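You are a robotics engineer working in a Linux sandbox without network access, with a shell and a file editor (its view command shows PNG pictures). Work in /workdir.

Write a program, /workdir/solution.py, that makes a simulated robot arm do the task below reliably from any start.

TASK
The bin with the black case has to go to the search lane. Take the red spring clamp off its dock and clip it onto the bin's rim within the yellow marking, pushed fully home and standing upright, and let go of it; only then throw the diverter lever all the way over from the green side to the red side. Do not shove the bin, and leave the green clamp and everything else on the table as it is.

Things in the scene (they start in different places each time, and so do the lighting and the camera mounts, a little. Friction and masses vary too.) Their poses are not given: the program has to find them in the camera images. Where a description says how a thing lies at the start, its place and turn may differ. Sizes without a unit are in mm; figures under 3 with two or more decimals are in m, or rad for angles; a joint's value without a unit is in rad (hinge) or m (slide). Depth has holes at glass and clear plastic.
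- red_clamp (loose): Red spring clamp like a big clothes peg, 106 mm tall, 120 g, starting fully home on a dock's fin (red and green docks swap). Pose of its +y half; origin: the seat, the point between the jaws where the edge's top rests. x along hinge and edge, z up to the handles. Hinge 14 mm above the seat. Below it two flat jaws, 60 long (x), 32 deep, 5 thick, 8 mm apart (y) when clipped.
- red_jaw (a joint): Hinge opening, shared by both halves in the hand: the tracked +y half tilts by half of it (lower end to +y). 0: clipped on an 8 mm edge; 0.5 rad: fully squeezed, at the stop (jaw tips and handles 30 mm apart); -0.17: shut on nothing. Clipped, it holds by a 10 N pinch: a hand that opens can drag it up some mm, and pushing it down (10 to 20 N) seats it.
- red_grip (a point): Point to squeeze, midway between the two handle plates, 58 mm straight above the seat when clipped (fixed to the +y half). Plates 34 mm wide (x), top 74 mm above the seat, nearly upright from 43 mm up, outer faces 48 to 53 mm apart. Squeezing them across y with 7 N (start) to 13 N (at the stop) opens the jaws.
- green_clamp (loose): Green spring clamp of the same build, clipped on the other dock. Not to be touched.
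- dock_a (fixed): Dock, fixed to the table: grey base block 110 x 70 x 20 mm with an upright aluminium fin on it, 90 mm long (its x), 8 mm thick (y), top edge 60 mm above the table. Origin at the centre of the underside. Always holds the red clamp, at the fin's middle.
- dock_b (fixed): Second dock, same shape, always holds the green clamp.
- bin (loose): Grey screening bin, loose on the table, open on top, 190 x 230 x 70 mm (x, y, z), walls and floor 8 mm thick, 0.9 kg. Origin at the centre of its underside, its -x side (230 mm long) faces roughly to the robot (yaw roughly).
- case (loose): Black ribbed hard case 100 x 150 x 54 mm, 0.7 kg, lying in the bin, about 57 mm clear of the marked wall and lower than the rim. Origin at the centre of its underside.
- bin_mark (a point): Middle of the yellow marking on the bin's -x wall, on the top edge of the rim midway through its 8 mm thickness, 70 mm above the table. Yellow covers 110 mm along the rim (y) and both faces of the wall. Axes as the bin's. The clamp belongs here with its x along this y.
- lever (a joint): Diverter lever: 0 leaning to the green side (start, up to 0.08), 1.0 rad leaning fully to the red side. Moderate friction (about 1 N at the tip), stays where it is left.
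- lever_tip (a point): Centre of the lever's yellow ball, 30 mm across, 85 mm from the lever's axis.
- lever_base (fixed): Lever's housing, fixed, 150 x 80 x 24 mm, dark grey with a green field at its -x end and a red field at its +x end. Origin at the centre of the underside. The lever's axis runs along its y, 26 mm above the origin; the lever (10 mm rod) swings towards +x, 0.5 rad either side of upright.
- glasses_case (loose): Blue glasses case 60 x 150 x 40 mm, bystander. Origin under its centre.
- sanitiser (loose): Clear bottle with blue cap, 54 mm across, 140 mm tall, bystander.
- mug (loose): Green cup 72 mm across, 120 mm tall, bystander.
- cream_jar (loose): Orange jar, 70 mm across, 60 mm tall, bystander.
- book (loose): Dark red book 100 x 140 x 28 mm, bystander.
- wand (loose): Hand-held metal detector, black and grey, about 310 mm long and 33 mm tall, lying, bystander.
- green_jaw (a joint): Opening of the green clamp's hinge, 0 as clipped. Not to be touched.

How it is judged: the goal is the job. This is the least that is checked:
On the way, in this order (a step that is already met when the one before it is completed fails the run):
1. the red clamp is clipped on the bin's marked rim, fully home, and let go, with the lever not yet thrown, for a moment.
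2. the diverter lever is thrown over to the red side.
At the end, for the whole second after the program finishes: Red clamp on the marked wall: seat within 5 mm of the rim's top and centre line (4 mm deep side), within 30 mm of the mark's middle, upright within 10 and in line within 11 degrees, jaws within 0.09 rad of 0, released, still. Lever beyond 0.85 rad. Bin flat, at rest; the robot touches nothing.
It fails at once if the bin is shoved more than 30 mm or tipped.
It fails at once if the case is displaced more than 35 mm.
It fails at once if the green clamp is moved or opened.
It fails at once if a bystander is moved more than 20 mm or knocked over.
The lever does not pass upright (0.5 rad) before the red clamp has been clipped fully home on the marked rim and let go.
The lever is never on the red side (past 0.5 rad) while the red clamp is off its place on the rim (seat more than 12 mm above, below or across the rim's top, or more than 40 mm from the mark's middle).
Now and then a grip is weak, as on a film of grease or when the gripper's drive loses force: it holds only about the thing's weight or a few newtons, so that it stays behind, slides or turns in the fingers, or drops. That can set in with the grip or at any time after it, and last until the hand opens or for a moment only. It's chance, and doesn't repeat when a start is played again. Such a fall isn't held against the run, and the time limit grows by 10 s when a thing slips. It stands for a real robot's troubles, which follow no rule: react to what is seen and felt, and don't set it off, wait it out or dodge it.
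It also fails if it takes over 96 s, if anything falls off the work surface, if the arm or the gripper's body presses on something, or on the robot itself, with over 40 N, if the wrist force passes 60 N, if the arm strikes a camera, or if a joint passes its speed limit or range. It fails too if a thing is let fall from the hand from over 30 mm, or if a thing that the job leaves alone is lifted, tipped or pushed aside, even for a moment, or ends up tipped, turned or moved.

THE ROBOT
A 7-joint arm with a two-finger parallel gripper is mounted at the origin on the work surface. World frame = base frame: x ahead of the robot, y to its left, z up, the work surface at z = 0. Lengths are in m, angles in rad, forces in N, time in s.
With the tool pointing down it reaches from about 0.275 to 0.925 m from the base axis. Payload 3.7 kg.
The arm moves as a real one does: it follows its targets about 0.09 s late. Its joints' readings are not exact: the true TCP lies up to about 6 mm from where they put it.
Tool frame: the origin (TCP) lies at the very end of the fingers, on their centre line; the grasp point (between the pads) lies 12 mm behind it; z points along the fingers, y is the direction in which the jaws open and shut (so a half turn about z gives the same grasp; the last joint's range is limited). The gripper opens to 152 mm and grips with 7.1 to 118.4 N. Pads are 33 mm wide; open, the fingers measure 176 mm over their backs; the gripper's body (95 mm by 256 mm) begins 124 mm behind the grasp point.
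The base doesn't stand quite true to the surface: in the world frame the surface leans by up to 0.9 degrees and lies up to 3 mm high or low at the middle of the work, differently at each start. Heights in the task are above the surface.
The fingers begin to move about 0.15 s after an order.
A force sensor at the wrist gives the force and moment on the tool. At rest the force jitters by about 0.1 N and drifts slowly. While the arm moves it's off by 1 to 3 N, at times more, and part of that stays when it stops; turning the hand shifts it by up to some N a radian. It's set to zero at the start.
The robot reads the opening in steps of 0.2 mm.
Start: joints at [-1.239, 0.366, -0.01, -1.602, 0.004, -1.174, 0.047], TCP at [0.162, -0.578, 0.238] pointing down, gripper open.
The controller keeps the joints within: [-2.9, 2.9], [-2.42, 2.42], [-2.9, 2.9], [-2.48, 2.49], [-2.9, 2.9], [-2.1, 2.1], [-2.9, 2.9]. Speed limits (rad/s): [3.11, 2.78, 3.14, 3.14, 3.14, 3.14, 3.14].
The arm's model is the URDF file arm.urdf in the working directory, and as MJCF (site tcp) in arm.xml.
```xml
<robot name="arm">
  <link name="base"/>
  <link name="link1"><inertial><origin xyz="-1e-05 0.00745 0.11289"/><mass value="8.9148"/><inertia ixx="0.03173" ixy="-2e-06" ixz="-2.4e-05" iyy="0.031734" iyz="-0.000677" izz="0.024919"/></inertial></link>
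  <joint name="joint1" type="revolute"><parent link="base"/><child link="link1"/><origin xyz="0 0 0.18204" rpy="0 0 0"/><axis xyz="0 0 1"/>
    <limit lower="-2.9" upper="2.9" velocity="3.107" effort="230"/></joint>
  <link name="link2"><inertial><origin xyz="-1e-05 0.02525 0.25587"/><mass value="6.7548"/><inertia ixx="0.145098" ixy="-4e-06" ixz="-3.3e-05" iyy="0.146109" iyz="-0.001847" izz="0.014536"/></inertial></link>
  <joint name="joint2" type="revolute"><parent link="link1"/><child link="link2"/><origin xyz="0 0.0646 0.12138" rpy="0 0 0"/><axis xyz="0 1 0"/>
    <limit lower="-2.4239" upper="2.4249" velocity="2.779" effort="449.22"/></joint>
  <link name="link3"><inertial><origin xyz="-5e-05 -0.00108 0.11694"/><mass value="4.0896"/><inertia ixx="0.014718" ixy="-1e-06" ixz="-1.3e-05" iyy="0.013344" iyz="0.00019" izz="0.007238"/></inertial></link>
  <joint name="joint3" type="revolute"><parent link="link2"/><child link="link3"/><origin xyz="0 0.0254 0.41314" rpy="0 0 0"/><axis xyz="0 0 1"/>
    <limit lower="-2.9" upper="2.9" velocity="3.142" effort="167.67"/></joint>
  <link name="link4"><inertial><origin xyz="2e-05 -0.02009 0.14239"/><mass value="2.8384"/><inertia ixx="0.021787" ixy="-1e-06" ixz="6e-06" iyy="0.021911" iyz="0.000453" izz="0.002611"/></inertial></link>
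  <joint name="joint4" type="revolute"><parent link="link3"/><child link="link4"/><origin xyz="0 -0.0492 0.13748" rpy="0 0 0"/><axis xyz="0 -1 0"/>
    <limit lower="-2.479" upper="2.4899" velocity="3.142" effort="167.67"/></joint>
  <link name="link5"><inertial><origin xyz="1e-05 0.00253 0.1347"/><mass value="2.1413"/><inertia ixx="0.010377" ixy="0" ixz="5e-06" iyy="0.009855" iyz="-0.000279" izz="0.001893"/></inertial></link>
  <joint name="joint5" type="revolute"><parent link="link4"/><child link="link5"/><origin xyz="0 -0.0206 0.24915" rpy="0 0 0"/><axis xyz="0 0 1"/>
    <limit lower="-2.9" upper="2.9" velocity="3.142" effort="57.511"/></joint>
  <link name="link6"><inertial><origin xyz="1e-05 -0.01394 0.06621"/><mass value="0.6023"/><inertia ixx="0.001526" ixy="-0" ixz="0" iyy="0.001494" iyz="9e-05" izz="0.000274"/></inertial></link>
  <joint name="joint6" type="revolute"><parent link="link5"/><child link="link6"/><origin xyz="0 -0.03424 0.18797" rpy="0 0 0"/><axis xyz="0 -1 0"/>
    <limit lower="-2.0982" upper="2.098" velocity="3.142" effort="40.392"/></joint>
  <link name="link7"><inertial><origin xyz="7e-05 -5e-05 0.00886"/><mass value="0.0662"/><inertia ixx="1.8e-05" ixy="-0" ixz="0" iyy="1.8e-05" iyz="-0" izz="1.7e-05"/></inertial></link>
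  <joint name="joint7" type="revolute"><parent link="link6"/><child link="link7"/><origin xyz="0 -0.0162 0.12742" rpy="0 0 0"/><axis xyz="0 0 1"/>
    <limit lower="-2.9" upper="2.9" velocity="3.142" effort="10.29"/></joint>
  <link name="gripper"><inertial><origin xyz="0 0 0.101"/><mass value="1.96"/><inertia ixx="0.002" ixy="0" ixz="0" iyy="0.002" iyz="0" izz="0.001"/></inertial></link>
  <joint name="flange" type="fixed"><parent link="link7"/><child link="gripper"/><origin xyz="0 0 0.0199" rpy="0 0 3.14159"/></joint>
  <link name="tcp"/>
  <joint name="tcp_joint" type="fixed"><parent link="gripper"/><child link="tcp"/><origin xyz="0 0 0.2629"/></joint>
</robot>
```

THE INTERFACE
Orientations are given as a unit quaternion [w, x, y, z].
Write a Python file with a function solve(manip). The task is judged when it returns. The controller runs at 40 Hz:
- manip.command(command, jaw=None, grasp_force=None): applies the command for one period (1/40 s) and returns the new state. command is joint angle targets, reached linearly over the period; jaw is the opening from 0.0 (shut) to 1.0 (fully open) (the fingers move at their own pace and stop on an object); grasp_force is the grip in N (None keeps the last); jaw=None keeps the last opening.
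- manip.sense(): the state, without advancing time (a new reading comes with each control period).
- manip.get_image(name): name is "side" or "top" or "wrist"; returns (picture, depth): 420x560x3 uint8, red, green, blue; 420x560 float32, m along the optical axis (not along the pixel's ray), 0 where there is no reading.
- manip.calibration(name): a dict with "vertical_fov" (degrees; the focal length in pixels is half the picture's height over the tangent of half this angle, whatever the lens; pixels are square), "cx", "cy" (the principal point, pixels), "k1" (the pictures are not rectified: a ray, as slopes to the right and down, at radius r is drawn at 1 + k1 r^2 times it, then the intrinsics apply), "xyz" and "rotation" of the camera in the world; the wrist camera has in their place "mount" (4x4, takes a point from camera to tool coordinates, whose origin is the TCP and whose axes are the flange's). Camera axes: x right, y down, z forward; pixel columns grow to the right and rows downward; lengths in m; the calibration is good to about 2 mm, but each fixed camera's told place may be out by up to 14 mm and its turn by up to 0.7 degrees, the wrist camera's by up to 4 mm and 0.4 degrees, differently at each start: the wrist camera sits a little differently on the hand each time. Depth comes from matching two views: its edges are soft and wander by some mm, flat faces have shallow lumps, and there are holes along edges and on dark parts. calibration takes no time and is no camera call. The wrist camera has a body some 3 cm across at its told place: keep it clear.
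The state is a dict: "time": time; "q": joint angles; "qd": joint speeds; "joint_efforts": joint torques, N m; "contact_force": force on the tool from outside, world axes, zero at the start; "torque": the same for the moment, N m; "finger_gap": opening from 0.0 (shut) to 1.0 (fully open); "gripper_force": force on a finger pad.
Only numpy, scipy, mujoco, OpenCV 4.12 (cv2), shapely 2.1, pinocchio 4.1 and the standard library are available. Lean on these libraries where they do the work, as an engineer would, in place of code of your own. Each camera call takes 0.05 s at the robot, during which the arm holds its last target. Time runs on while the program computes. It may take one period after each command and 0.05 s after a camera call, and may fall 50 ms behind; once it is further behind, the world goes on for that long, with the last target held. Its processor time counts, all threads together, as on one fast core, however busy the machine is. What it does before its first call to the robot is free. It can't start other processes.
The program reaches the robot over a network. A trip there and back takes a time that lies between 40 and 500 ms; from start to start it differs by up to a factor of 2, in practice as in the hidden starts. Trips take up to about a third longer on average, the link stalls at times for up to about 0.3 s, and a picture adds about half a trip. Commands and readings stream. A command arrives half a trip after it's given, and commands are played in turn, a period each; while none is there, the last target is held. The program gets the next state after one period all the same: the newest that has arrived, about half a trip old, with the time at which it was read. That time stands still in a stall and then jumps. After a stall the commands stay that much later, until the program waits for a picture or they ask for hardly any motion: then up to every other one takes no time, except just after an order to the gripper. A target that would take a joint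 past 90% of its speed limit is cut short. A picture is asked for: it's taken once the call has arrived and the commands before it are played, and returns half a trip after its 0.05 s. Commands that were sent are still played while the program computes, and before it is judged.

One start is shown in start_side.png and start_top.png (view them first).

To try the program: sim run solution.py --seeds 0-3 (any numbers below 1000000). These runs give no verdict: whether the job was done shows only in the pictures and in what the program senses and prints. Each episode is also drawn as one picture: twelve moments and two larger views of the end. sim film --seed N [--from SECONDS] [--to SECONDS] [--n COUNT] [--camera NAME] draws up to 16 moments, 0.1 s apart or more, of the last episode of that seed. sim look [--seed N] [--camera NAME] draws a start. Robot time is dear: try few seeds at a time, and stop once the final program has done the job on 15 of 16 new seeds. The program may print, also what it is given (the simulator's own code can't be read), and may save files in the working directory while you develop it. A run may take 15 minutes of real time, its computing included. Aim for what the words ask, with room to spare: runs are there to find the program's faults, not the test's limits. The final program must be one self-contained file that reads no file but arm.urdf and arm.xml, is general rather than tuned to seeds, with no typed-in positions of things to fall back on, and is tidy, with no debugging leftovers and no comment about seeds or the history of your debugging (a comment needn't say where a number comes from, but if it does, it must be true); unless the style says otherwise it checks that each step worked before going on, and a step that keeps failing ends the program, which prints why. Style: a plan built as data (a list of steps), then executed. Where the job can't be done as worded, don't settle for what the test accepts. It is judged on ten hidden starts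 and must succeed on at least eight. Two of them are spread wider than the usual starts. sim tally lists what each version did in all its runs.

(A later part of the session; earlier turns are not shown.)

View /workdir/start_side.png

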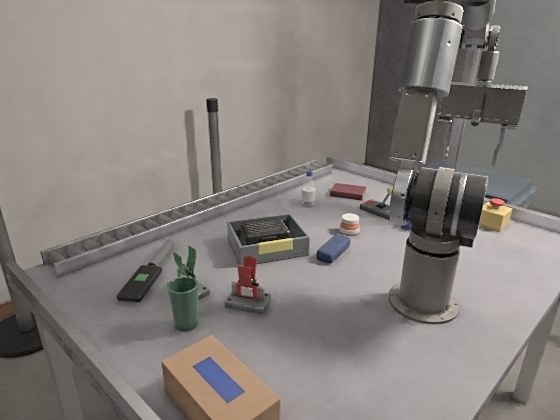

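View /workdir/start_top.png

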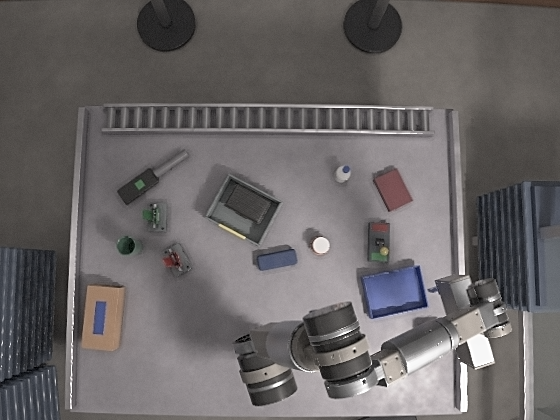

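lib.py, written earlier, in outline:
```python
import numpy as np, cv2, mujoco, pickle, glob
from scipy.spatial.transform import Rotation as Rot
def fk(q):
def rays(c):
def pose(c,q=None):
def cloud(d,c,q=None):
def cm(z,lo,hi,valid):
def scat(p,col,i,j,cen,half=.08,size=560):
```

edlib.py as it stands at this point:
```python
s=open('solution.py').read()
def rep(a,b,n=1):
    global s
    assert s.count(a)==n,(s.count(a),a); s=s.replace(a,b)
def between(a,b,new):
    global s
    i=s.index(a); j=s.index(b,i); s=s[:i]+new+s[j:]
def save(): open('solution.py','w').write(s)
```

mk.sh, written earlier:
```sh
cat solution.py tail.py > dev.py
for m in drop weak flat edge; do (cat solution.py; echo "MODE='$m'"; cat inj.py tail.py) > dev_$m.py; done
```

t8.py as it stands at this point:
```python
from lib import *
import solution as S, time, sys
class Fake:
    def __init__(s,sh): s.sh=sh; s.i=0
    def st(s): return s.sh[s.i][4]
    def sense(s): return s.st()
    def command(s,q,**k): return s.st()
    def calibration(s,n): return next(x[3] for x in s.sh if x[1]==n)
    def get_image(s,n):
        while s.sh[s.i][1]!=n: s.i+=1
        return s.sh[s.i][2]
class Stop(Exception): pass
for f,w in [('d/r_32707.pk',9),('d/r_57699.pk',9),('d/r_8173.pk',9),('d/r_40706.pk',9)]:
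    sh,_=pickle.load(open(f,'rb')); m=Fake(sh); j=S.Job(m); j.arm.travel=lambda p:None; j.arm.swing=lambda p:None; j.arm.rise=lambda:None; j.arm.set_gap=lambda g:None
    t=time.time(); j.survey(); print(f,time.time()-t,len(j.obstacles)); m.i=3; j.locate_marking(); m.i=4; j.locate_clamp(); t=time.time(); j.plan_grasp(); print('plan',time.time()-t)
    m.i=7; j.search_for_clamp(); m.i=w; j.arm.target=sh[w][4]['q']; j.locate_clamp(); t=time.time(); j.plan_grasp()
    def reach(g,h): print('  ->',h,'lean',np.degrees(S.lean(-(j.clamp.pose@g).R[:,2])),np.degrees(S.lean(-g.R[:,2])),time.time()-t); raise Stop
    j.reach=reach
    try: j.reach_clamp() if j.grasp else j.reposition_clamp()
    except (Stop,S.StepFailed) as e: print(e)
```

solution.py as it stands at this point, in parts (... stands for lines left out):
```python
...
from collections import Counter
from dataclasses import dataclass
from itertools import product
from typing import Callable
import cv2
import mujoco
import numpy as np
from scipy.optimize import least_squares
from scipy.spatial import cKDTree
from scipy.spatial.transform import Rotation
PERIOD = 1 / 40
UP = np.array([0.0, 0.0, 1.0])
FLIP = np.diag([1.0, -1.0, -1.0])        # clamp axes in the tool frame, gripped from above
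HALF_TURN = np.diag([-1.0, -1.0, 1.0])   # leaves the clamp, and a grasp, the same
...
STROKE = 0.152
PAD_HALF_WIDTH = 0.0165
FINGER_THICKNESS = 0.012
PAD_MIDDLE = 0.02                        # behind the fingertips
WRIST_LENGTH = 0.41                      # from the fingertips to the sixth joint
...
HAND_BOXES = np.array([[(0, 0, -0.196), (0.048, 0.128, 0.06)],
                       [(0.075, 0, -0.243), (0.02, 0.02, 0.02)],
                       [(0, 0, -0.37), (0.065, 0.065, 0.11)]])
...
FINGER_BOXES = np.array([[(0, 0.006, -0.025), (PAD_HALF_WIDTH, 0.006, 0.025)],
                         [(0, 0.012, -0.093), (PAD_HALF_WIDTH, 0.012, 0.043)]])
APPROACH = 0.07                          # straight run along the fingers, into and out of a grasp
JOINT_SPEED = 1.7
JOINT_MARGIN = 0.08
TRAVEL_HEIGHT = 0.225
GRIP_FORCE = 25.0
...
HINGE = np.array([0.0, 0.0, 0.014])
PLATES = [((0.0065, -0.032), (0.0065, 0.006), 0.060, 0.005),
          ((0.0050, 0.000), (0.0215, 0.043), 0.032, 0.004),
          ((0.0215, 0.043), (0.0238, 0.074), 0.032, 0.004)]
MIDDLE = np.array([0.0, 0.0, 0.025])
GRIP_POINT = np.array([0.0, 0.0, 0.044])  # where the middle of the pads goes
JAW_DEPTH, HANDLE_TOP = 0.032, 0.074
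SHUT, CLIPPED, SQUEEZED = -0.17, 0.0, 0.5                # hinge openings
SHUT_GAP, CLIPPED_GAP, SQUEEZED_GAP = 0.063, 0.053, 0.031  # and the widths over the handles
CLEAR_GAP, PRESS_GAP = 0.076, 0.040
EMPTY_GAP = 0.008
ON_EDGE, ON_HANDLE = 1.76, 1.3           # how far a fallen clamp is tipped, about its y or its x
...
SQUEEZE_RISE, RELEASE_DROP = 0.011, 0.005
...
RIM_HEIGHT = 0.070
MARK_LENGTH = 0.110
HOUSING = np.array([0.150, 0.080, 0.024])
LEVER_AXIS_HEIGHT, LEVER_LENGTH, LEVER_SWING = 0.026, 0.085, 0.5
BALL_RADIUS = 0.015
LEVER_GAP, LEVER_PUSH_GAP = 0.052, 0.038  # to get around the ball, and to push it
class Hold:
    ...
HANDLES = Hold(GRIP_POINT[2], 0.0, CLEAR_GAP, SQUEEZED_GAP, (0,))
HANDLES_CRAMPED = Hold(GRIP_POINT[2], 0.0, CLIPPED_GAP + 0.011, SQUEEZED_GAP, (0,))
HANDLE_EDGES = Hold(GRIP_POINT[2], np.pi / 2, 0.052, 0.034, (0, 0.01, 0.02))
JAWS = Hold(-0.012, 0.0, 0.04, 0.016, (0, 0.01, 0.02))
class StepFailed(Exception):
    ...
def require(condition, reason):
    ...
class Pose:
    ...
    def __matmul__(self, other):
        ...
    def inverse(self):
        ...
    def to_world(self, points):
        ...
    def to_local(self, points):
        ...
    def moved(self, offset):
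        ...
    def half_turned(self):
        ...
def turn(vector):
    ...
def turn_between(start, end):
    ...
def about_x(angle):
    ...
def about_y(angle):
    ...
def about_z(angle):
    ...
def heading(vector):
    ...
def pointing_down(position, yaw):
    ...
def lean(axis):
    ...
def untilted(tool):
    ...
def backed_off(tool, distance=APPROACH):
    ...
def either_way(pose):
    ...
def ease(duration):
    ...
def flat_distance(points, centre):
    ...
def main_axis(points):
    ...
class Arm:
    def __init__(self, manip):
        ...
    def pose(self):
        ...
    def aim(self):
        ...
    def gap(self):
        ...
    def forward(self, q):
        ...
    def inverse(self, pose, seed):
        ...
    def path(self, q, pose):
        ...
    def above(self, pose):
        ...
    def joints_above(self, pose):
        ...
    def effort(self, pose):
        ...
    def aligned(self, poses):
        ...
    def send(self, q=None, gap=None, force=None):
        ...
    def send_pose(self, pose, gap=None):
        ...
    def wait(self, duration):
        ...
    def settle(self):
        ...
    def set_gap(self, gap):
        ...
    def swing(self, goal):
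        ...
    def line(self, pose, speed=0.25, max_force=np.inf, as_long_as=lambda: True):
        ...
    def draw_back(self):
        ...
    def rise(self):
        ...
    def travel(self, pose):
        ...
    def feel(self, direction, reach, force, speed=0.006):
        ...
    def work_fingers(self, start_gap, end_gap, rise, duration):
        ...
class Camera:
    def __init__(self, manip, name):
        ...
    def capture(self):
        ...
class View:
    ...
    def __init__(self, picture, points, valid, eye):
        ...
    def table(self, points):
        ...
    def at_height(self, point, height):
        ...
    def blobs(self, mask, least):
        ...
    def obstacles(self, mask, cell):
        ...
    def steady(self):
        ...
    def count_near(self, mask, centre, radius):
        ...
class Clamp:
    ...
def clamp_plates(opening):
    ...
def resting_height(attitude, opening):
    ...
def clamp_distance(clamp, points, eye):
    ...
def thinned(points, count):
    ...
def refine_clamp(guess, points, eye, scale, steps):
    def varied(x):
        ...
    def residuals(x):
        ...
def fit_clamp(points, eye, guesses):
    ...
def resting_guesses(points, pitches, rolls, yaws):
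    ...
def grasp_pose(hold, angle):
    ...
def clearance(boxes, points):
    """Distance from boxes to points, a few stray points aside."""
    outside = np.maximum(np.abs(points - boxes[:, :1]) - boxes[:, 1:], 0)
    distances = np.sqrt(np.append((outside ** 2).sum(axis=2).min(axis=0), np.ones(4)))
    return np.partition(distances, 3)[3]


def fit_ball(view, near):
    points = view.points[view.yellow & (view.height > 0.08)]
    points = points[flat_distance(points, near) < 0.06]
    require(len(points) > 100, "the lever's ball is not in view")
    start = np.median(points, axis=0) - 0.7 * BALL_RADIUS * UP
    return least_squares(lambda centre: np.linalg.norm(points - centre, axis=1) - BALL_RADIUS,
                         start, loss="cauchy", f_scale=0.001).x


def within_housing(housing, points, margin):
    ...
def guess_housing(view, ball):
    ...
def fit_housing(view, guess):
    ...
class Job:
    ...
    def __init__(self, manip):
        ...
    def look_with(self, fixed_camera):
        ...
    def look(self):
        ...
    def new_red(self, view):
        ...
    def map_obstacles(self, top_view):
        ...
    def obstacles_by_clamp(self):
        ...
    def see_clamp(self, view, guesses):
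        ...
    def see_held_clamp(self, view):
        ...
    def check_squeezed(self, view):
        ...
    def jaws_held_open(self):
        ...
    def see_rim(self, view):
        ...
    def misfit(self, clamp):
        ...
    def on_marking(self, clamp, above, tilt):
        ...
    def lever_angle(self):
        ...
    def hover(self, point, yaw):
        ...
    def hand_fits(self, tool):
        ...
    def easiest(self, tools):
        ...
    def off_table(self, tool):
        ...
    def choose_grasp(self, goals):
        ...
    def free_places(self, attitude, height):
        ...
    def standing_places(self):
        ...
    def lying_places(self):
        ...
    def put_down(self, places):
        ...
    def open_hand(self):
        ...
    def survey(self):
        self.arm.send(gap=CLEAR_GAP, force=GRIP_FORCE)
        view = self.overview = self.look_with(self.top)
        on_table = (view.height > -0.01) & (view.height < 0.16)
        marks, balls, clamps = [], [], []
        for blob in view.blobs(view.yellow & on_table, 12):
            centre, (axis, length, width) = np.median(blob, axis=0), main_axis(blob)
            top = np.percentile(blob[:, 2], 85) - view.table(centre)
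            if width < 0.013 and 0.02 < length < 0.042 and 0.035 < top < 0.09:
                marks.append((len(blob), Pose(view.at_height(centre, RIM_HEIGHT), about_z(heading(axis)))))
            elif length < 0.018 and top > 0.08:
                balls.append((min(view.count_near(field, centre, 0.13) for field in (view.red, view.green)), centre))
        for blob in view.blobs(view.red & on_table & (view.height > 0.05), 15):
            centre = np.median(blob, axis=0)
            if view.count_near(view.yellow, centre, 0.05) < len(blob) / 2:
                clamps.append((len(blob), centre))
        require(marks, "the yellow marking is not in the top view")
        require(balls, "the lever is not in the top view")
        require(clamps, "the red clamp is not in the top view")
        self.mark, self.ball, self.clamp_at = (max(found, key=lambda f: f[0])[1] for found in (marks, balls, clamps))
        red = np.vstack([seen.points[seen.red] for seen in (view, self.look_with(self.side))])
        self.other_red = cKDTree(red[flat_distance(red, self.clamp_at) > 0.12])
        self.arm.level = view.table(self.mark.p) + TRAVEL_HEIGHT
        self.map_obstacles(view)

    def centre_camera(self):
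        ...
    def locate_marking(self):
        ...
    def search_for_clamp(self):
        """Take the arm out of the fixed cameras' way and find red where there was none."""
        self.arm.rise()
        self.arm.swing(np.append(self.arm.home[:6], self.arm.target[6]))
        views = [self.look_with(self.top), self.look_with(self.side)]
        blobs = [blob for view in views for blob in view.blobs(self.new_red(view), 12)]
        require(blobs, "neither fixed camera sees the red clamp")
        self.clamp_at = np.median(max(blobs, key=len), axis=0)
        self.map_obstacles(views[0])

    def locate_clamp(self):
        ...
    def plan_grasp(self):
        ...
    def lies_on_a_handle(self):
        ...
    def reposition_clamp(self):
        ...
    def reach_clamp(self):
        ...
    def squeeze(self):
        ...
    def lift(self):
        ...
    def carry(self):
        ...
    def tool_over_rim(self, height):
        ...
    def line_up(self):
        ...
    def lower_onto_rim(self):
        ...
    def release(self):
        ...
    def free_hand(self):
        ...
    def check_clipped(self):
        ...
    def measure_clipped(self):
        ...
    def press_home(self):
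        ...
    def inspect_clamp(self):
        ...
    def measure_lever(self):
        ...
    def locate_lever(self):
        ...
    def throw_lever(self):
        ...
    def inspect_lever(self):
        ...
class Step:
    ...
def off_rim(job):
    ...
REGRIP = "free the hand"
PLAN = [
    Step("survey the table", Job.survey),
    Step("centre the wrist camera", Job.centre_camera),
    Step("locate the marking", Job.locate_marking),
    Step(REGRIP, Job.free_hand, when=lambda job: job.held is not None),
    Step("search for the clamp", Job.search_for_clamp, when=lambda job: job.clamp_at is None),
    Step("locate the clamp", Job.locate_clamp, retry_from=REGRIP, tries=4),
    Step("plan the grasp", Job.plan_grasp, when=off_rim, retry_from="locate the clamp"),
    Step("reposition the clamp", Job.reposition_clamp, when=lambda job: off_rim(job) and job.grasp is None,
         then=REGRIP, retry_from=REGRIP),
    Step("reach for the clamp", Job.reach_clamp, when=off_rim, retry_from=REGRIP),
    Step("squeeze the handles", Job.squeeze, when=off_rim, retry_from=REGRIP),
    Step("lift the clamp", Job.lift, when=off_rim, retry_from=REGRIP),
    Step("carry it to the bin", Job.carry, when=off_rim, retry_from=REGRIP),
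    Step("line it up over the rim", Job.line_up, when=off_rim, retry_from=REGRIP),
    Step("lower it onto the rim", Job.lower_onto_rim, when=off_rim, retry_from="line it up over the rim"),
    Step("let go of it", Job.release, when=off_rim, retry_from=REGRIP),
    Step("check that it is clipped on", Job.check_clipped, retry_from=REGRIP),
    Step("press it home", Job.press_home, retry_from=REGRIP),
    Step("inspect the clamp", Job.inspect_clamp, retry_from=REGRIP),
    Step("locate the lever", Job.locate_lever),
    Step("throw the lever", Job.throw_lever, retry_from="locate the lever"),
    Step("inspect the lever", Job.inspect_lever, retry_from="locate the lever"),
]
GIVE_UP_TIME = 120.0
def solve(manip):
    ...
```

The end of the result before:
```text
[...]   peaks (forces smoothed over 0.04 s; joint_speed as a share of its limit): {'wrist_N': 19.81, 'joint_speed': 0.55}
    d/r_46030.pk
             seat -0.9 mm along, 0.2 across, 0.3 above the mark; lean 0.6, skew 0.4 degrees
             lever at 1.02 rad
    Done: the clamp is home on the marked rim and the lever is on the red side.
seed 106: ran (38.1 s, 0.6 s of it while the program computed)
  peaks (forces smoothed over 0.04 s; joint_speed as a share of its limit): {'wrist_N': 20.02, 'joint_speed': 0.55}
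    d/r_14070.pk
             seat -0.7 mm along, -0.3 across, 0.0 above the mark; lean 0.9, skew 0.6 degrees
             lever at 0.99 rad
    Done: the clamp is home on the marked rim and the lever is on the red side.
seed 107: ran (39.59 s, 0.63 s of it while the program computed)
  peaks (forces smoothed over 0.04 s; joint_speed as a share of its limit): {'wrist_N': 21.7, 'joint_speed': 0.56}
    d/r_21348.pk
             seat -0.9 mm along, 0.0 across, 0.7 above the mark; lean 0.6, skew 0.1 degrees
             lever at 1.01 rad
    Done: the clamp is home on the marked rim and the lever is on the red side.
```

```bash
cd /workdir; f(){ grep -E '^seed.*(ran|stopped)|peaks|failed|seat|lever at|Done|Stopped|INJ|d/r_|Error|Trace'; }; sim run solution.py --seeds 108-115 | f; python - <<'E'
import cv2,glob,numpy as np
T=[]
for s in range(100,116):
    im=cv2.imread(glob.glob(f'pics/film_*_{s}.png')[-1]); a=cv2.resize(im[780:1030,700:1100],(480,300)); cv2.putText(a,str(s),(5,290),0,.7,(0,255,255),2); T.append(a)
cv2.imwrite('m.png',np.vstack([np.hstack(T[i:i+4]) for i in range(0,16,4)]))
E
```

View /workdir/m.png

```text
seed 108: ran (37.25 s, 0.68 s of it while the program computed)
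  peaks (forces smoothed over 0.04 s; joint_speed as a share of its limit): {'wrist_N': 18.49, 'joint_speed': 0.55}
             seat -0.3 mm along, -0.6 across, -0.5 above the mark; lean 0.9, skew 0.2 degrees
             lever at 0.99 rad
    Done: the clamp is home on the marked rim and the lever is on the red side.
seed 109: ran (39.72 s, 0.54 s of it while the program computed)
  peaks (forces smoothed over 0.04 s; joint_speed as a share of its limit): {'wrist_N': 15.68, 'joint_speed': 0.55}
             seat -0.0 mm along, 0.1 across, 0.4 above the mark; lean 0.6, skew 0.1 degrees
             lever at 1.01 rad
    Done: the clamp is home on the marked rim and the lever is on the red side.
seed 110: ran (37.96 s, 0.51 s of it while the program computed)
  peaks (forces smoothed over 0.04 s; joint_speed as a share of its limit): {'wrist_N': 19.35, 'joint_speed': 0.55}
             seat -0.3 mm along, -0.1 across, 0.2 above the mark; lean 1.0, skew 1.0 degrees
             lever at 0.99 rad
    Done: the clamp is home on the marked rim and the lever is on the red side.
seed 111: ran (39.61 s, 0.61 s of it while the program computed)
  peaks (forces smoothed over 0.04 s; joint_speed as a share of its limit): {'wrist_N': 30.35, 'joint_speed': 0.55}
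             seat 0.5 mm along, -0.2 across, -0.3 above the mark; lean 0.5, skew 0.0 degrees
             lever at 1.00 rad
    Done: the clamp is home on the marked rim and the lever is on the red side.
seed 112: ran (41.15 s, 0.64 s of it while the program computed)
  peaks (forces smoothed over 0.04 s; joint_speed as a share of its limit): {'wrist_N': 14.54, 'joint_speed': 0.54}
             seat -1.1 mm along, 0.4 across, -0.6 above the mark; lean 1.2, skew 0.8 degrees
             lever at 0.99 rad
    Done: the clamp is home on the marked rim and the lever is on the red side.
seed 113: ran (39.53 s, 0.54 s of it while the program computed)
  peaks (forces smoothed over 0.04 s; joint_speed as a share of its limit): {'wrist_N': 21.16, 'joint_speed': 0.54}
             seat -0.5 mm along, 0.1 across, -0.3 above the mark; lean 1.2, skew 0.4 degrees
             lever at 1.01 rad
    Done: the clamp is home on the marked rim and the lever is on the red side.
seed 114: ran (37.18 s, 0.72 s of it while the program computed)
  peaks (forces smoothed over 0.04 s; joint_speed as a share of its limit): {'wrist_N': 21.34, 'joint_speed': 0.56}
             seat -1.1 mm along, -0.0 across, -0.5 above the mark; lean 1.0, skew 0.4 degrees
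             lever at 0.99 rad
    Done: the clamp is home on the marked rim and the lever is on the red side.
seed 115: ran (37.3 s, 0.68 s of it while the program computed)
  peaks (forces smoothed over 0.04 s; joint_speed as a share of its limit): {'wrist_N': 31.69, 'joint_speed': 0.56}
             seat -0.5 mm along, 0.1 across, 0.0 above the mark; lean 0.0, skew 0.1 degrees
             lever at 1.01 rad
    Done: the clamp is home on the marked rim and the lever is on the red side.
```

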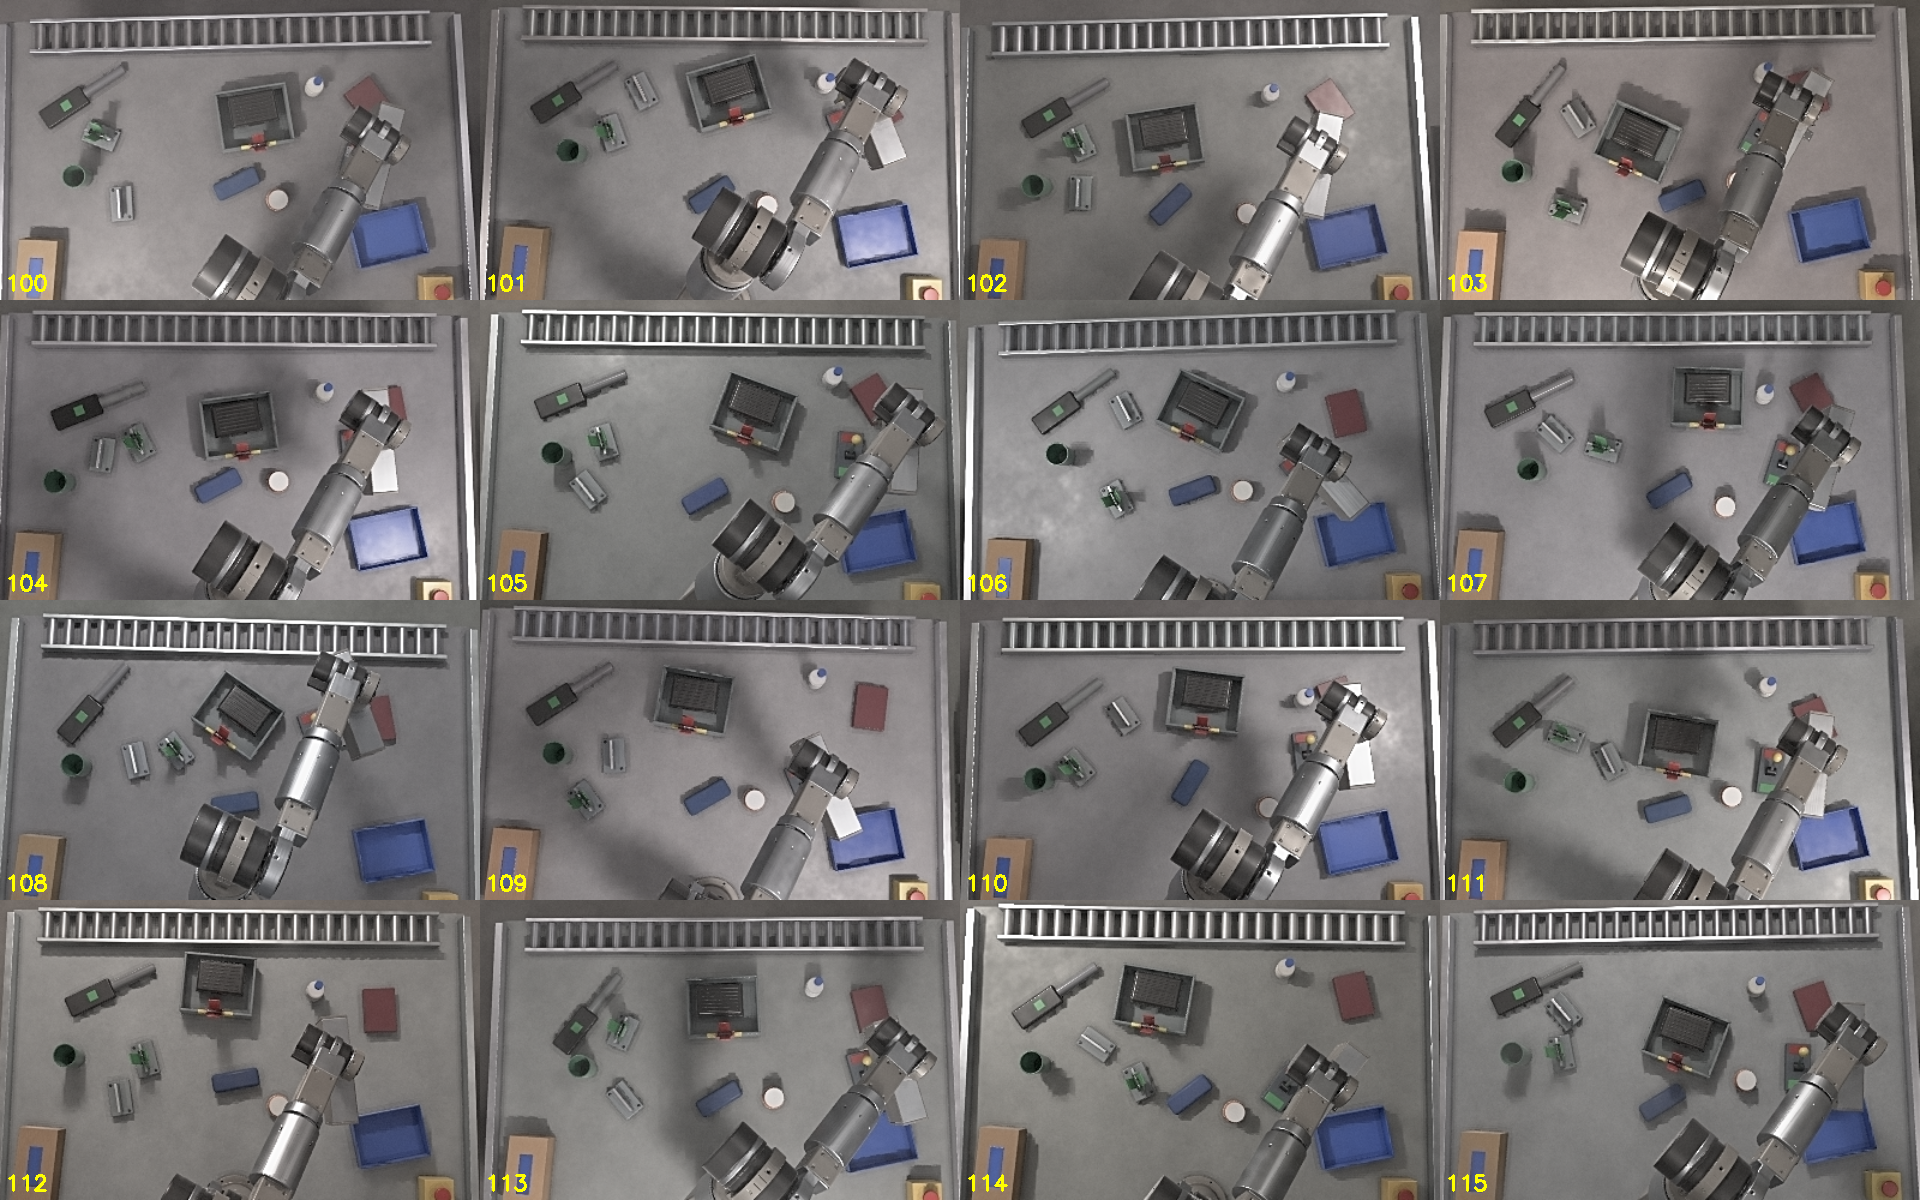

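```bash
cd /workdir; cat > t10.py <<'E'
from lib import *
import solution as S
exec(open('t8.py').read().split('class Stop')[0])
for n in [50182,77938,43853,85641,66082,46030,14070,21348]:
    sh,log=pickle.load(open(f'd/r_{n}.pk','rb')); m=Fake(sh); j=S.Job(m); j.survey(); v=j.overview
    px=(v.count_near(v.yellow,j.mark.p,.07),v.count_near(v.yellow,j.ball,.03),v.count_near(v.red&(v.height>.05),j.clamp_at,.06))
    j.hover=lambda *a:None; m.i=3; j.locate_marking(); p0=j.mark; m.i=10; j.see_rim(j.look())
    g=[s['finger_gap']*152 for s in log if sh[6][4]['time']-1<s['time']<sh[8][4]['time']]
    print(n,'pixels',px,'rim shift mm %.1f'%(p0.to_local(j.mark.p)[1]*1000),'turn %.1f'%np.degrees(np.linalg.norm(S.turn_between(p0.R,j.mark.R))),'gap',round(min(g),1),round(max(g),1))
E
python t10.py; python - <<'E'
import ast,re
s=open('solution.py').read(); t=ast.parse(s)
names={n.name for n in ast.walk(t) if isinstance(n,(ast.FunctionDef,ast.ClassDef))}|set(re.findall(r'\b[A-Z][A-Z_]+\b',s))
print('used once:',[n for n in names if len(re.findall(r'\b'+n+r'\b',s))<2], 'max line',max(map(len,s.splitlines())), re.findall(r'.*seed.*',s))
E
sim tally | tail -25; mkdir -p dev; mv base.py dev*.py ed*.py fit.py inj.py lib.py p?.py show.py t*.py mk.sh m*.png d dev/; ls
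```

```text
50182 pixels (np.int64(165), np.int64(61), np.int64(28)) rim shift mm -0.8 turn 0.1 gap 31.1 31.1
77938 pixels (np.int64(178), np.int64(44), np.int64(77)) rim shift mm -0.5 turn 0.2 gap 31.1 31.1
43853 pixels (np.int64(171), np.int64(63), np.int64(88)) rim shift mm 0.6 turn 0.1 gap 31.1 31.1
85641 pixels (np.int64(135), np.int64(57), np.int64(81)) rim shift mm -0.2 turn 0.0 gap 31.1 31.1
66082 pixels (np.int64(154), np.int64(56), np.int64(99)) rim shift mm -1.0 turn 0.2 gap 31.1 31.1
46030 pixels (np.int64(149), np.int64(62), np.int64(103)) rim shift mm -0.5 turn 0.3 gap 31.1 31.1
14070 pixels (np.int64(130), np.int64(66), np.int64(91)) rim shift mm -0.2 turn 0.1 gap 31.1 31.1
21348 pixels (np.int64(171), np.int64(54), np.int64(55)) rim shift mm -1.0 turn 0.2 gap 30.9 30.9
used once: ['__matmul__'] max line 123 ['    def inverse(self, pose, seed):', '        """Joint angles for a tool pose near `seed`, the third joint held; None if out of range."""', '        q, jacobian = seed.copy(), np.zeros((6, 7))', '        upright, seed = untilted(self.above(pose)), self.home.copy()', '        seed[0] = heading(pose.p)', '        seed[6] = (seed[0] - heading(upright.R[:, 0]) + np.pi) % (2 * np.pi) - np.pi', '        return self.inverse(upright, seed)']
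versions 1-3: 8 runs
version 4, dev.py: 3 runs, on seeds 0-2; peak wrist force 34 N, highest fall 0 mm, largest shift of a thing to be left alone 0 mm
version 5, dev.py: 4 runs, on seeds 1-4; peak wrist force 26 N, highest fall 0 mm, largest shift of a thing to be left alone 0 mm
version 6, dev_drop.py: 1 runs, on seeds 5; peak wrist force 9 N, highest fall 132 mm, largest shift of a thing to be left alone 0 mm
version 7, dev_weak.py: 1 runs, on seeds 6; peak wrist force 25 N, highest fall 1 mm, largest shift of a thing to be left alone 0 mm
version 8, dev_drop.py: 4 runs, on seeds 5-8; peak wrist force 61 N, highest fall 130 mm, largest shift of a thing to be left alone 3 mm
version 9, dev_drop.py: 4 runs, on seeds 6-9; peak wrist force 27 N, highest fall 124 mm, largest shift of a thing to be left alone 0 mm
version 10, dev_behind.py: 1 runs, on seeds 10; peak wrist force 16 N, highest fall 0 mm, largest shift of a thing to be left alone 0 mm
version 11, dev_rim.py: 2 runs, on seeds 11-12; peak wrist force 50 N, highest fall 17 mm, largest shift of a thing to be left alone 0 mm
version 12, dev_drop.py: 1 runs, on seeds 7; peak wrist force 22 N, highest fall 117 mm, largest shift of a thing to be left alone 1 mm
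version 13, dev_rim.py: 1 runs, on seeds 12; peak wrist force 45 N, highest fall 0 mm, largest shift of a thing to be left alone 0 mm
version 14, dev.py: 8 runs, on seeds 100-107; peak wrist force 30 N, highest fall 0 mm, largest shift of a thing to be left alone 0 mm
version 15, solution.py as it stands: 8 runs, on seeds 108-115; peak wrist force 32 N, highest fall 0 mm, largest shift of a thing to be left alone 0 mm
arm.urdf
arm.xml
dev
pics
solution.py
start_side.png
start_top.png
```

```bash
cd /workdir; cat > dev/t11.py <<'E'
import sys; sys.path[:0]=['.','dev']
from lib import *
import solution as S
exec(open('dev/t8.py').read().split('class Stop')[0])
T=[]
for f in sorted(glob.glob('dev/d/r_*.pk')):
    sh,log=pickle.load(open(f,'rb'))
    if sh[1][1]!='side': continue
    m=Fake(sh); j=S.Job(m); j.survey(); v=j.overview; sv=j.look_with(j.side)
    def c(v): return sorted([(len(b),np.median(b,0).round(2).tolist(),int(v.count_near(v.yellow,np.median(b,0),.05))) for b in v.blobs(v.red&(v.height>.05)&(v.height<.16),5)])[::-1][:3]
    print(f[6:],j.clamp_at.round(3),'top',c(v),'side',c(sv))
    if '50182' in f:
        r,cc=np.argwhere(v.valid&(S.flat_distance(v.points,j.clamp_at)<.02)).mean(0).astype(int); im=sh[0][2][0][...,::-1].copy(); a=im.copy(); a[v.red]=(255,0,255); a[~v.valid]=0
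        cv2.imwrite('dev/m.png',np.hstack([cv2.resize(x[r-25:r+25,cc-25:cc+25],(500,500),interpolation=0) for x in (im,a)]))
E
python dev/t11.py
```

View /workdir/dev/m.png

```text
r_14070.pk [0.637 0.23  0.088] top [(91, [0.64, 0.23, 0.09], 0)] side [(310, [0.63, 0.25, 0.11], 0), (62, [0.05, -0.6, 0.1], 658)]
r_21348.pk [0.538 0.367 0.077] top [(55, [0.54, 0.37, 0.08], 0)] side [(310, [0.53, 0.41, 0.1], 0), (52, [0.06, -0.6, 0.1], 495)]
r_32707.pk [0.604 0.37  0.079] top [(90, [0.6, 0.37, 0.08], 0)] side [(290, [0.6, 0.37, 0.09], 0), (55, [0.05, -0.6, 0.08], 671)]
r_3956.pk [0.624 0.366 0.079] top [(90, [0.62, 0.37, 0.08], 0)] side [(150, [0.62, 0.34, 0.09], 0), (18, [0.63, 0.38, 0.12], 0), (15, [0.06, -0.59, 0.1], 615)]
r_40706.pk [0.38  0.296 0.081] top [(84, [0.38, 0.3, 0.08], 0)] side [(380, [0.37, 0.29, 0.1], 0), (51, [0.04, -0.62, 0.11], 544)]
r_43853.pk [0.393 0.39  0.095] top [(88, [0.39, 0.39, 0.1], 0)] side [(131, [0.38, 0.34, 0.1], 0), (23, [0.05, -0.61, 0.1], 543)]
r_46030.pk [0.383 0.45  0.091] top [(103, [0.38, 0.45, 0.09], 0)] side [(505, [0.36, 0.41, 0.1], 0), (61, [0.04, -0.63, 0.1], 577)]
r_47833.pk [0.376 0.218 0.074] top [(68, [0.38, 0.22, 0.07], 0)] side [(137, [0.41, 0.2, 0.11], 0), (57, [0.07, -0.6, 0.1], 540)]
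r_50182.pk [0.332 0.358 0.086] top [(24, [0.33, 0.36, 0.09], 0)] side [(408, [0.34, 0.36, 0.08], 0), (60, [0.06, -0.61, 0.09], 553)]
r_57699.pk [0.391 0.3   0.093] top [(57, [0.39, 0.3, 0.09], 0)] side [(430, [0.4, 0.31, 0.11], 0), (54, [0.05, -0.6, 0.11], 541)]
r_66082.pk [0.466 0.443 0.077] top [(99, [0.47, 0.44, 0.08], 0)] side [(155, [0.46, 0.41, 0.09], 0), (43, [0.04, -0.6, 0.1], 525), (30, [0.47, 0.45, 0.12], 0)]
r_66171.pk [0.525 0.42  0.079] top [(82, [0.53, 0.42, 0.08], 0)] side [(263, [0.5, 0.43, 0.09], 0), (66, [0.06, -0.59, 0.08], 529)]
r_77938.pk [0.67  0.265 0.074] top [(77, [0.67, 0.27, 0.07], 0)] side [(259, [0.67, 0.27, 0.11], 0), (36, [0.05, -0.61, 0.1], 600)]
r_8173.pk [0.608 0.4   0.091] top [(89, [0.61, 0.4, 0.09], 0)] side [(63, [0.61, 0.38, 0.1], 0), (55, [0.06, -0.6, 0.08], 657), (6, [0.61, 0.42, 0.12], 0)]
r_85641.pk [0.585 0.345 0.074] top [(81, [0.59, 0.35, 0.07], 0)] side [(381, [0.57, 0.33, 0.1], 0), (63, [0.04, -0.6, 0.09], 638)]
r_88446.pk [0.461 0.29  0.091] top [(47, [0.46, 0.29, 0.09], 0)] side [(86, [0.45, 0.27, 0.09], 0), (60, [0.05, -0.59, 0.09], 434)]
```

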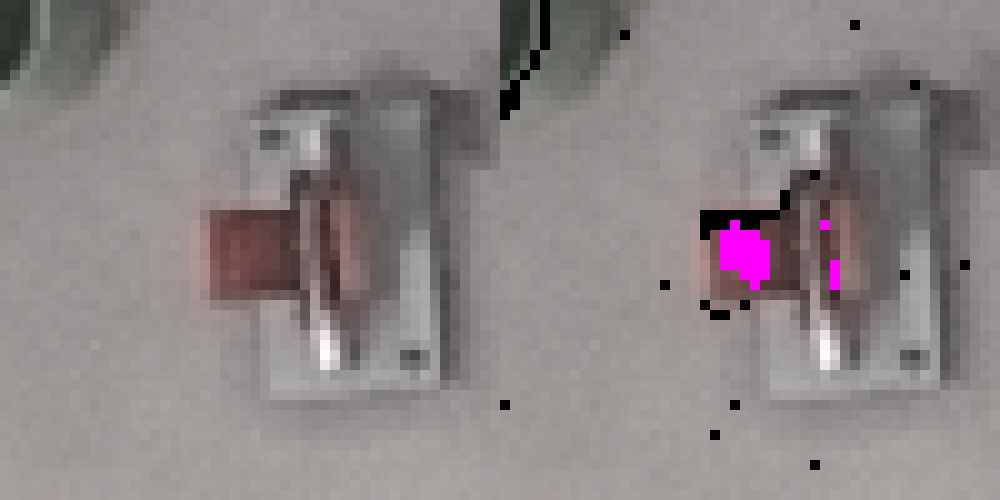

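```bash
cd /workdir; cp solution.py dev/before.py; PYTHONPATH=dev python - <<'E'
from edlib import *
rep("        marks, balls, clamps = [], [], []\n","        side_view = self.look_with(self.side)\n        marks, balls = [], []\n")
between("        for blob in view.blobs(view.red & on_table","        require(marks,","        clamps = tall_red_things(view) or tall_red_things(side_view)\n")
rep('"the red clamp is not in the top view"','"neither fixed camera sees the red clamp"')
rep("(view, self.look_with(self.side))])","(view, side_view)])")
rep("def fit_ball(",'''def tall_red_things(view):
    """(Size in pixels, place) of each tall red patch, except the stop button on its yellow box."""
    blobs = view.blobs(view.red & (view.height > 0.05) & (view.height < 0.16), 15)
    found = [(len(blob), np.median(blob, axis=0)) for blob in blobs]
    return [(size, place) for size, place in found if view.count_near(view.yellow, place, 0.05) < size / 2]


def fit_ball(''')
save()
E
cat > dev/t12.py <<'E'
import sys; sys.path[:0]=['.','dev']
from lib import *
import solution as S, before as B
exec(open('dev/t8.py').read().split('class Stop')[0])
real=S.tall_red_things
for f in sorted(glob.glob('dev/d/r_*.pk')):
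    sh,log=pickle.load(open(f,'rb'))
    if sh[1][1]!='side': continue
    S.tall_red_things=real; a=S.Job(Fake(sh)); a.survey(); b=B.Job(Fake(sh)); b.survey()
    S.tall_red_things=lambda v: [] if v.eye[2]>1.5 else real(v)
    m=Fake(sh); c=S.Job(m); c.survey(); c.hover=lambda *x:None; m.i=4; c.locate_clamp()
    print(np.allclose(a.clamp_at,b.clamp_at) and np.allclose(a.mark.p,b.mark.p),'fallback match %.2f'%c.clamp.match,end=' | ')
E
python dev/t12.py; echo; sim run solution.py --seeds 116-119 | grep -E '^seed.*(ran|stopped)|peaks|failed|seat|lever at|Done|Stopped|Error'; sim tally | tail -2; rm -rf __pycache__
python - <<'E'
import cv2,glob,numpy as np
cv2.imwrite('dev/m.png',np.vstack([np.hstack([cv2.imread(glob.glob(f'pics/film_*_{s}.png')[-1])[675:] for s in r]) for r in ((116,117),(118,119))]))
E
```

View /workdir/dev/m.png

```text
True fallback match 0.86 | True fallback match 0.84 | True fallback match 0.73 | True fallback match 0.83 | True fallback match 0.76 | True fallback match 0.77 | True fallback match 0.79 | True fallback match 0.83 | True fallback match 0.86 | True fallback match 0.81 | True fallback match 0.84 | True fallback match 0.84 | True fallback match 0.82 | True fallback match 0.79 | True fallback match 0.84 | True fallback match 0.78 | 
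seed 116: ran (39.83 s, 0.54 s of it while the program computed)
  peaks (forces smoothed over 0.04 s; joint_speed as a share of its limit): {'wrist_N': 21.95, 'joint_speed': 0.55}
             seat 0.7 mm along, -0.1 across, -0.6 above the mark; lean 0.7, skew 0.0 degrees
             lever at 1.00 rad
    Done: the clamp is home on the marked rim and the lever is on the red side.
seed 117: ran (39.04 s, 0.56 s of it while the program computed)
  peaks (forces smoothed over 0.04 s; joint_speed as a share of its limit): {'wrist_N': 19.06, 'joint_speed': 0.54}
             seat 0.4 mm along, 0.1 across, -0.2 above the mark; lean 0.5, skew 0.8 degrees
             lever at 1.01 rad
    Done: the clamp is home on the marked rim and the lever is on the red side.
seed 118: ran (38.18 s, 0.58 s of it while the program computed)
  peaks (forces smoothed over 0.04 s; joint_speed as a share of its limit): {'wrist_N': 21.75, 'joint_speed': 0.55}
             seat 1.5 mm along, -0.1 across, 0.5 above the mark; lean 0.9, skew 0.2 degrees
             lever at 1.01 rad
    Done: the clamp is home on the marked rim and the lever is on the red side.
seed 119: ran (39.99 s, 0.58 s of it while the program computed)
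  peaks (forces smoothed over 0.04 s; joint_speed as a share of its limit): {'wrist_N': 18.06, 'joint_speed': 0.54}
             seat 0.1 mm along, 0.3 across, 0.6 above the mark; lean 0.6, skew 0.1 degrees
             lever at 0.99 rad
    Done: the clamp is home on the marked rim and the lever is on the red side.
version 15, solution.py: 8 runs, on seeds 108-115; peak wrist force 32 N, highest fall 0 mm, largest shift of a thing to be left alone 0 mm
version 16, solution.py as it stands: 4 runs, on seeds 116-119; peak wrist force 22 N, highest fall 0 mm, largest shift of a thing to be left alone 0 mm
```

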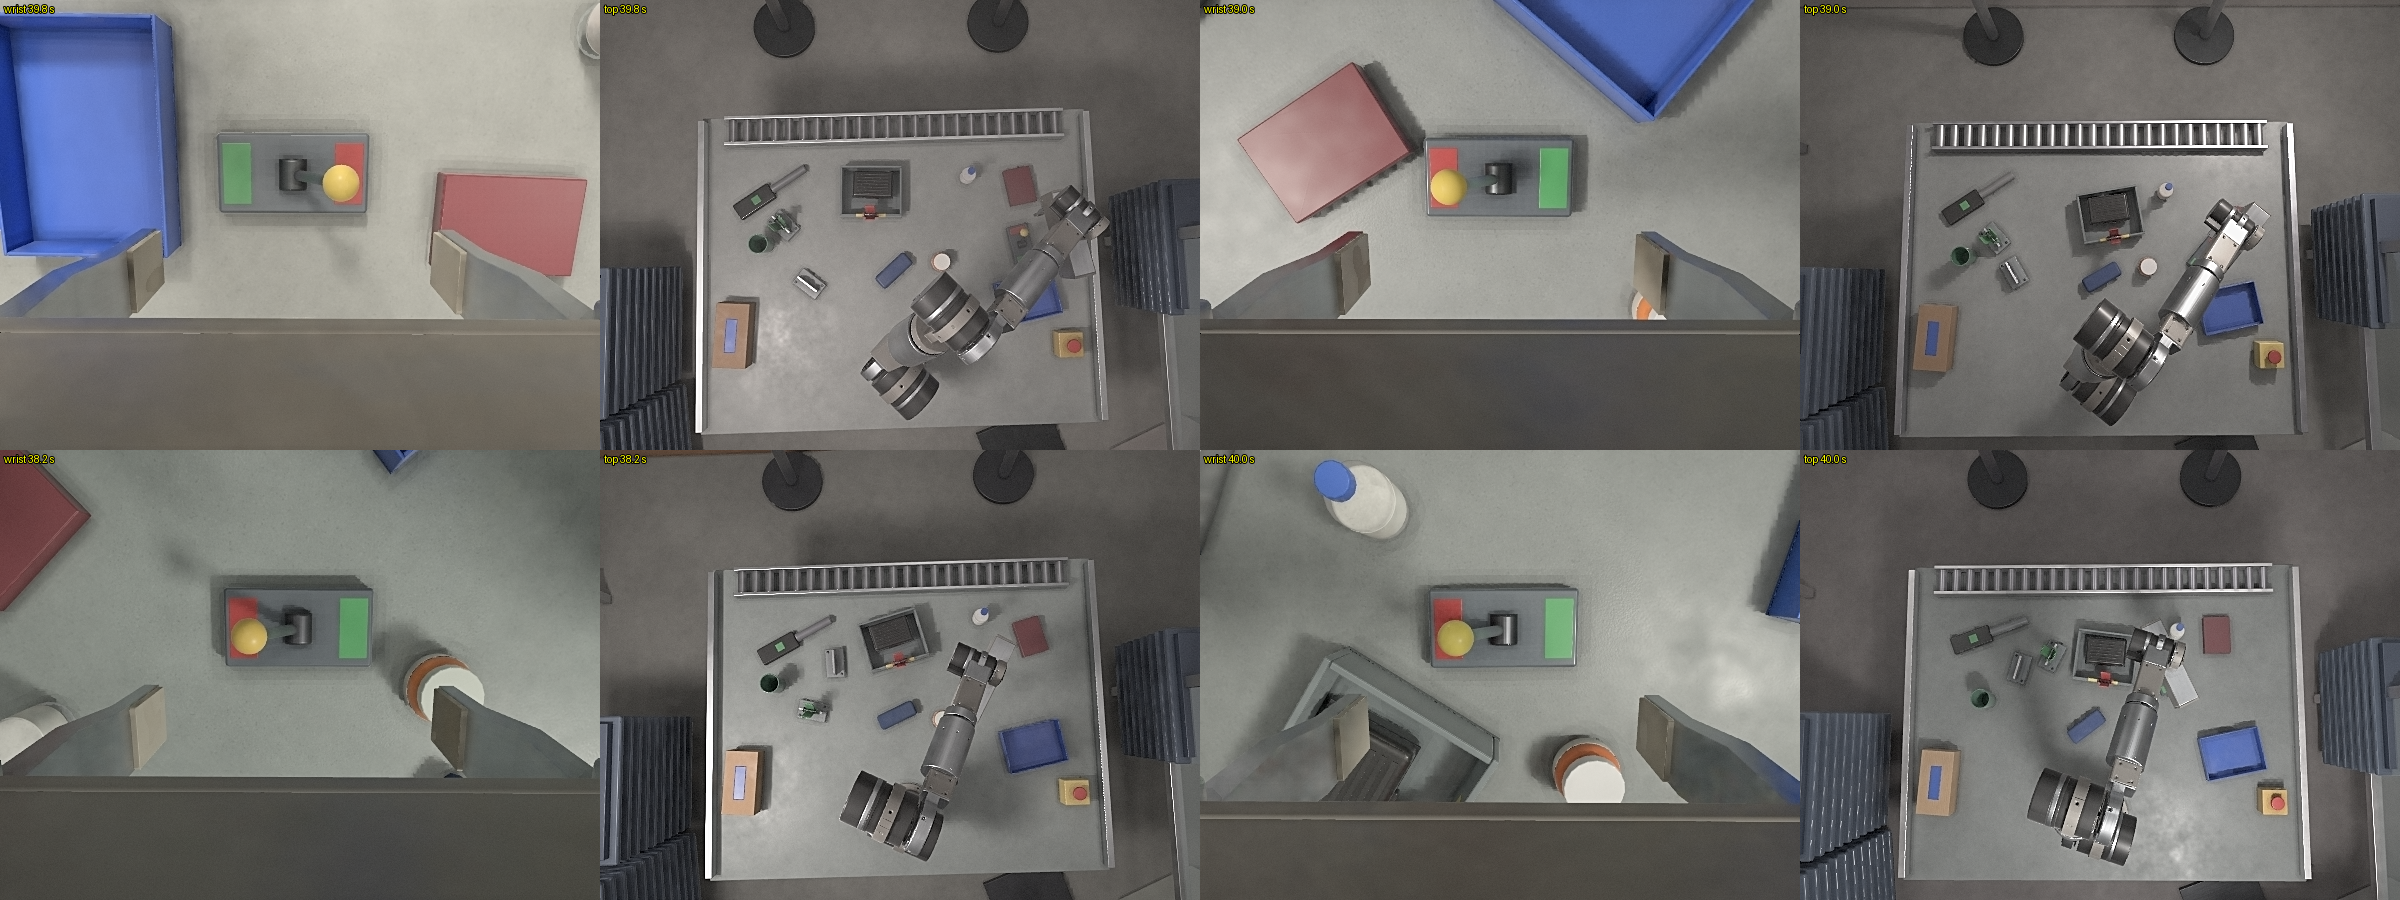

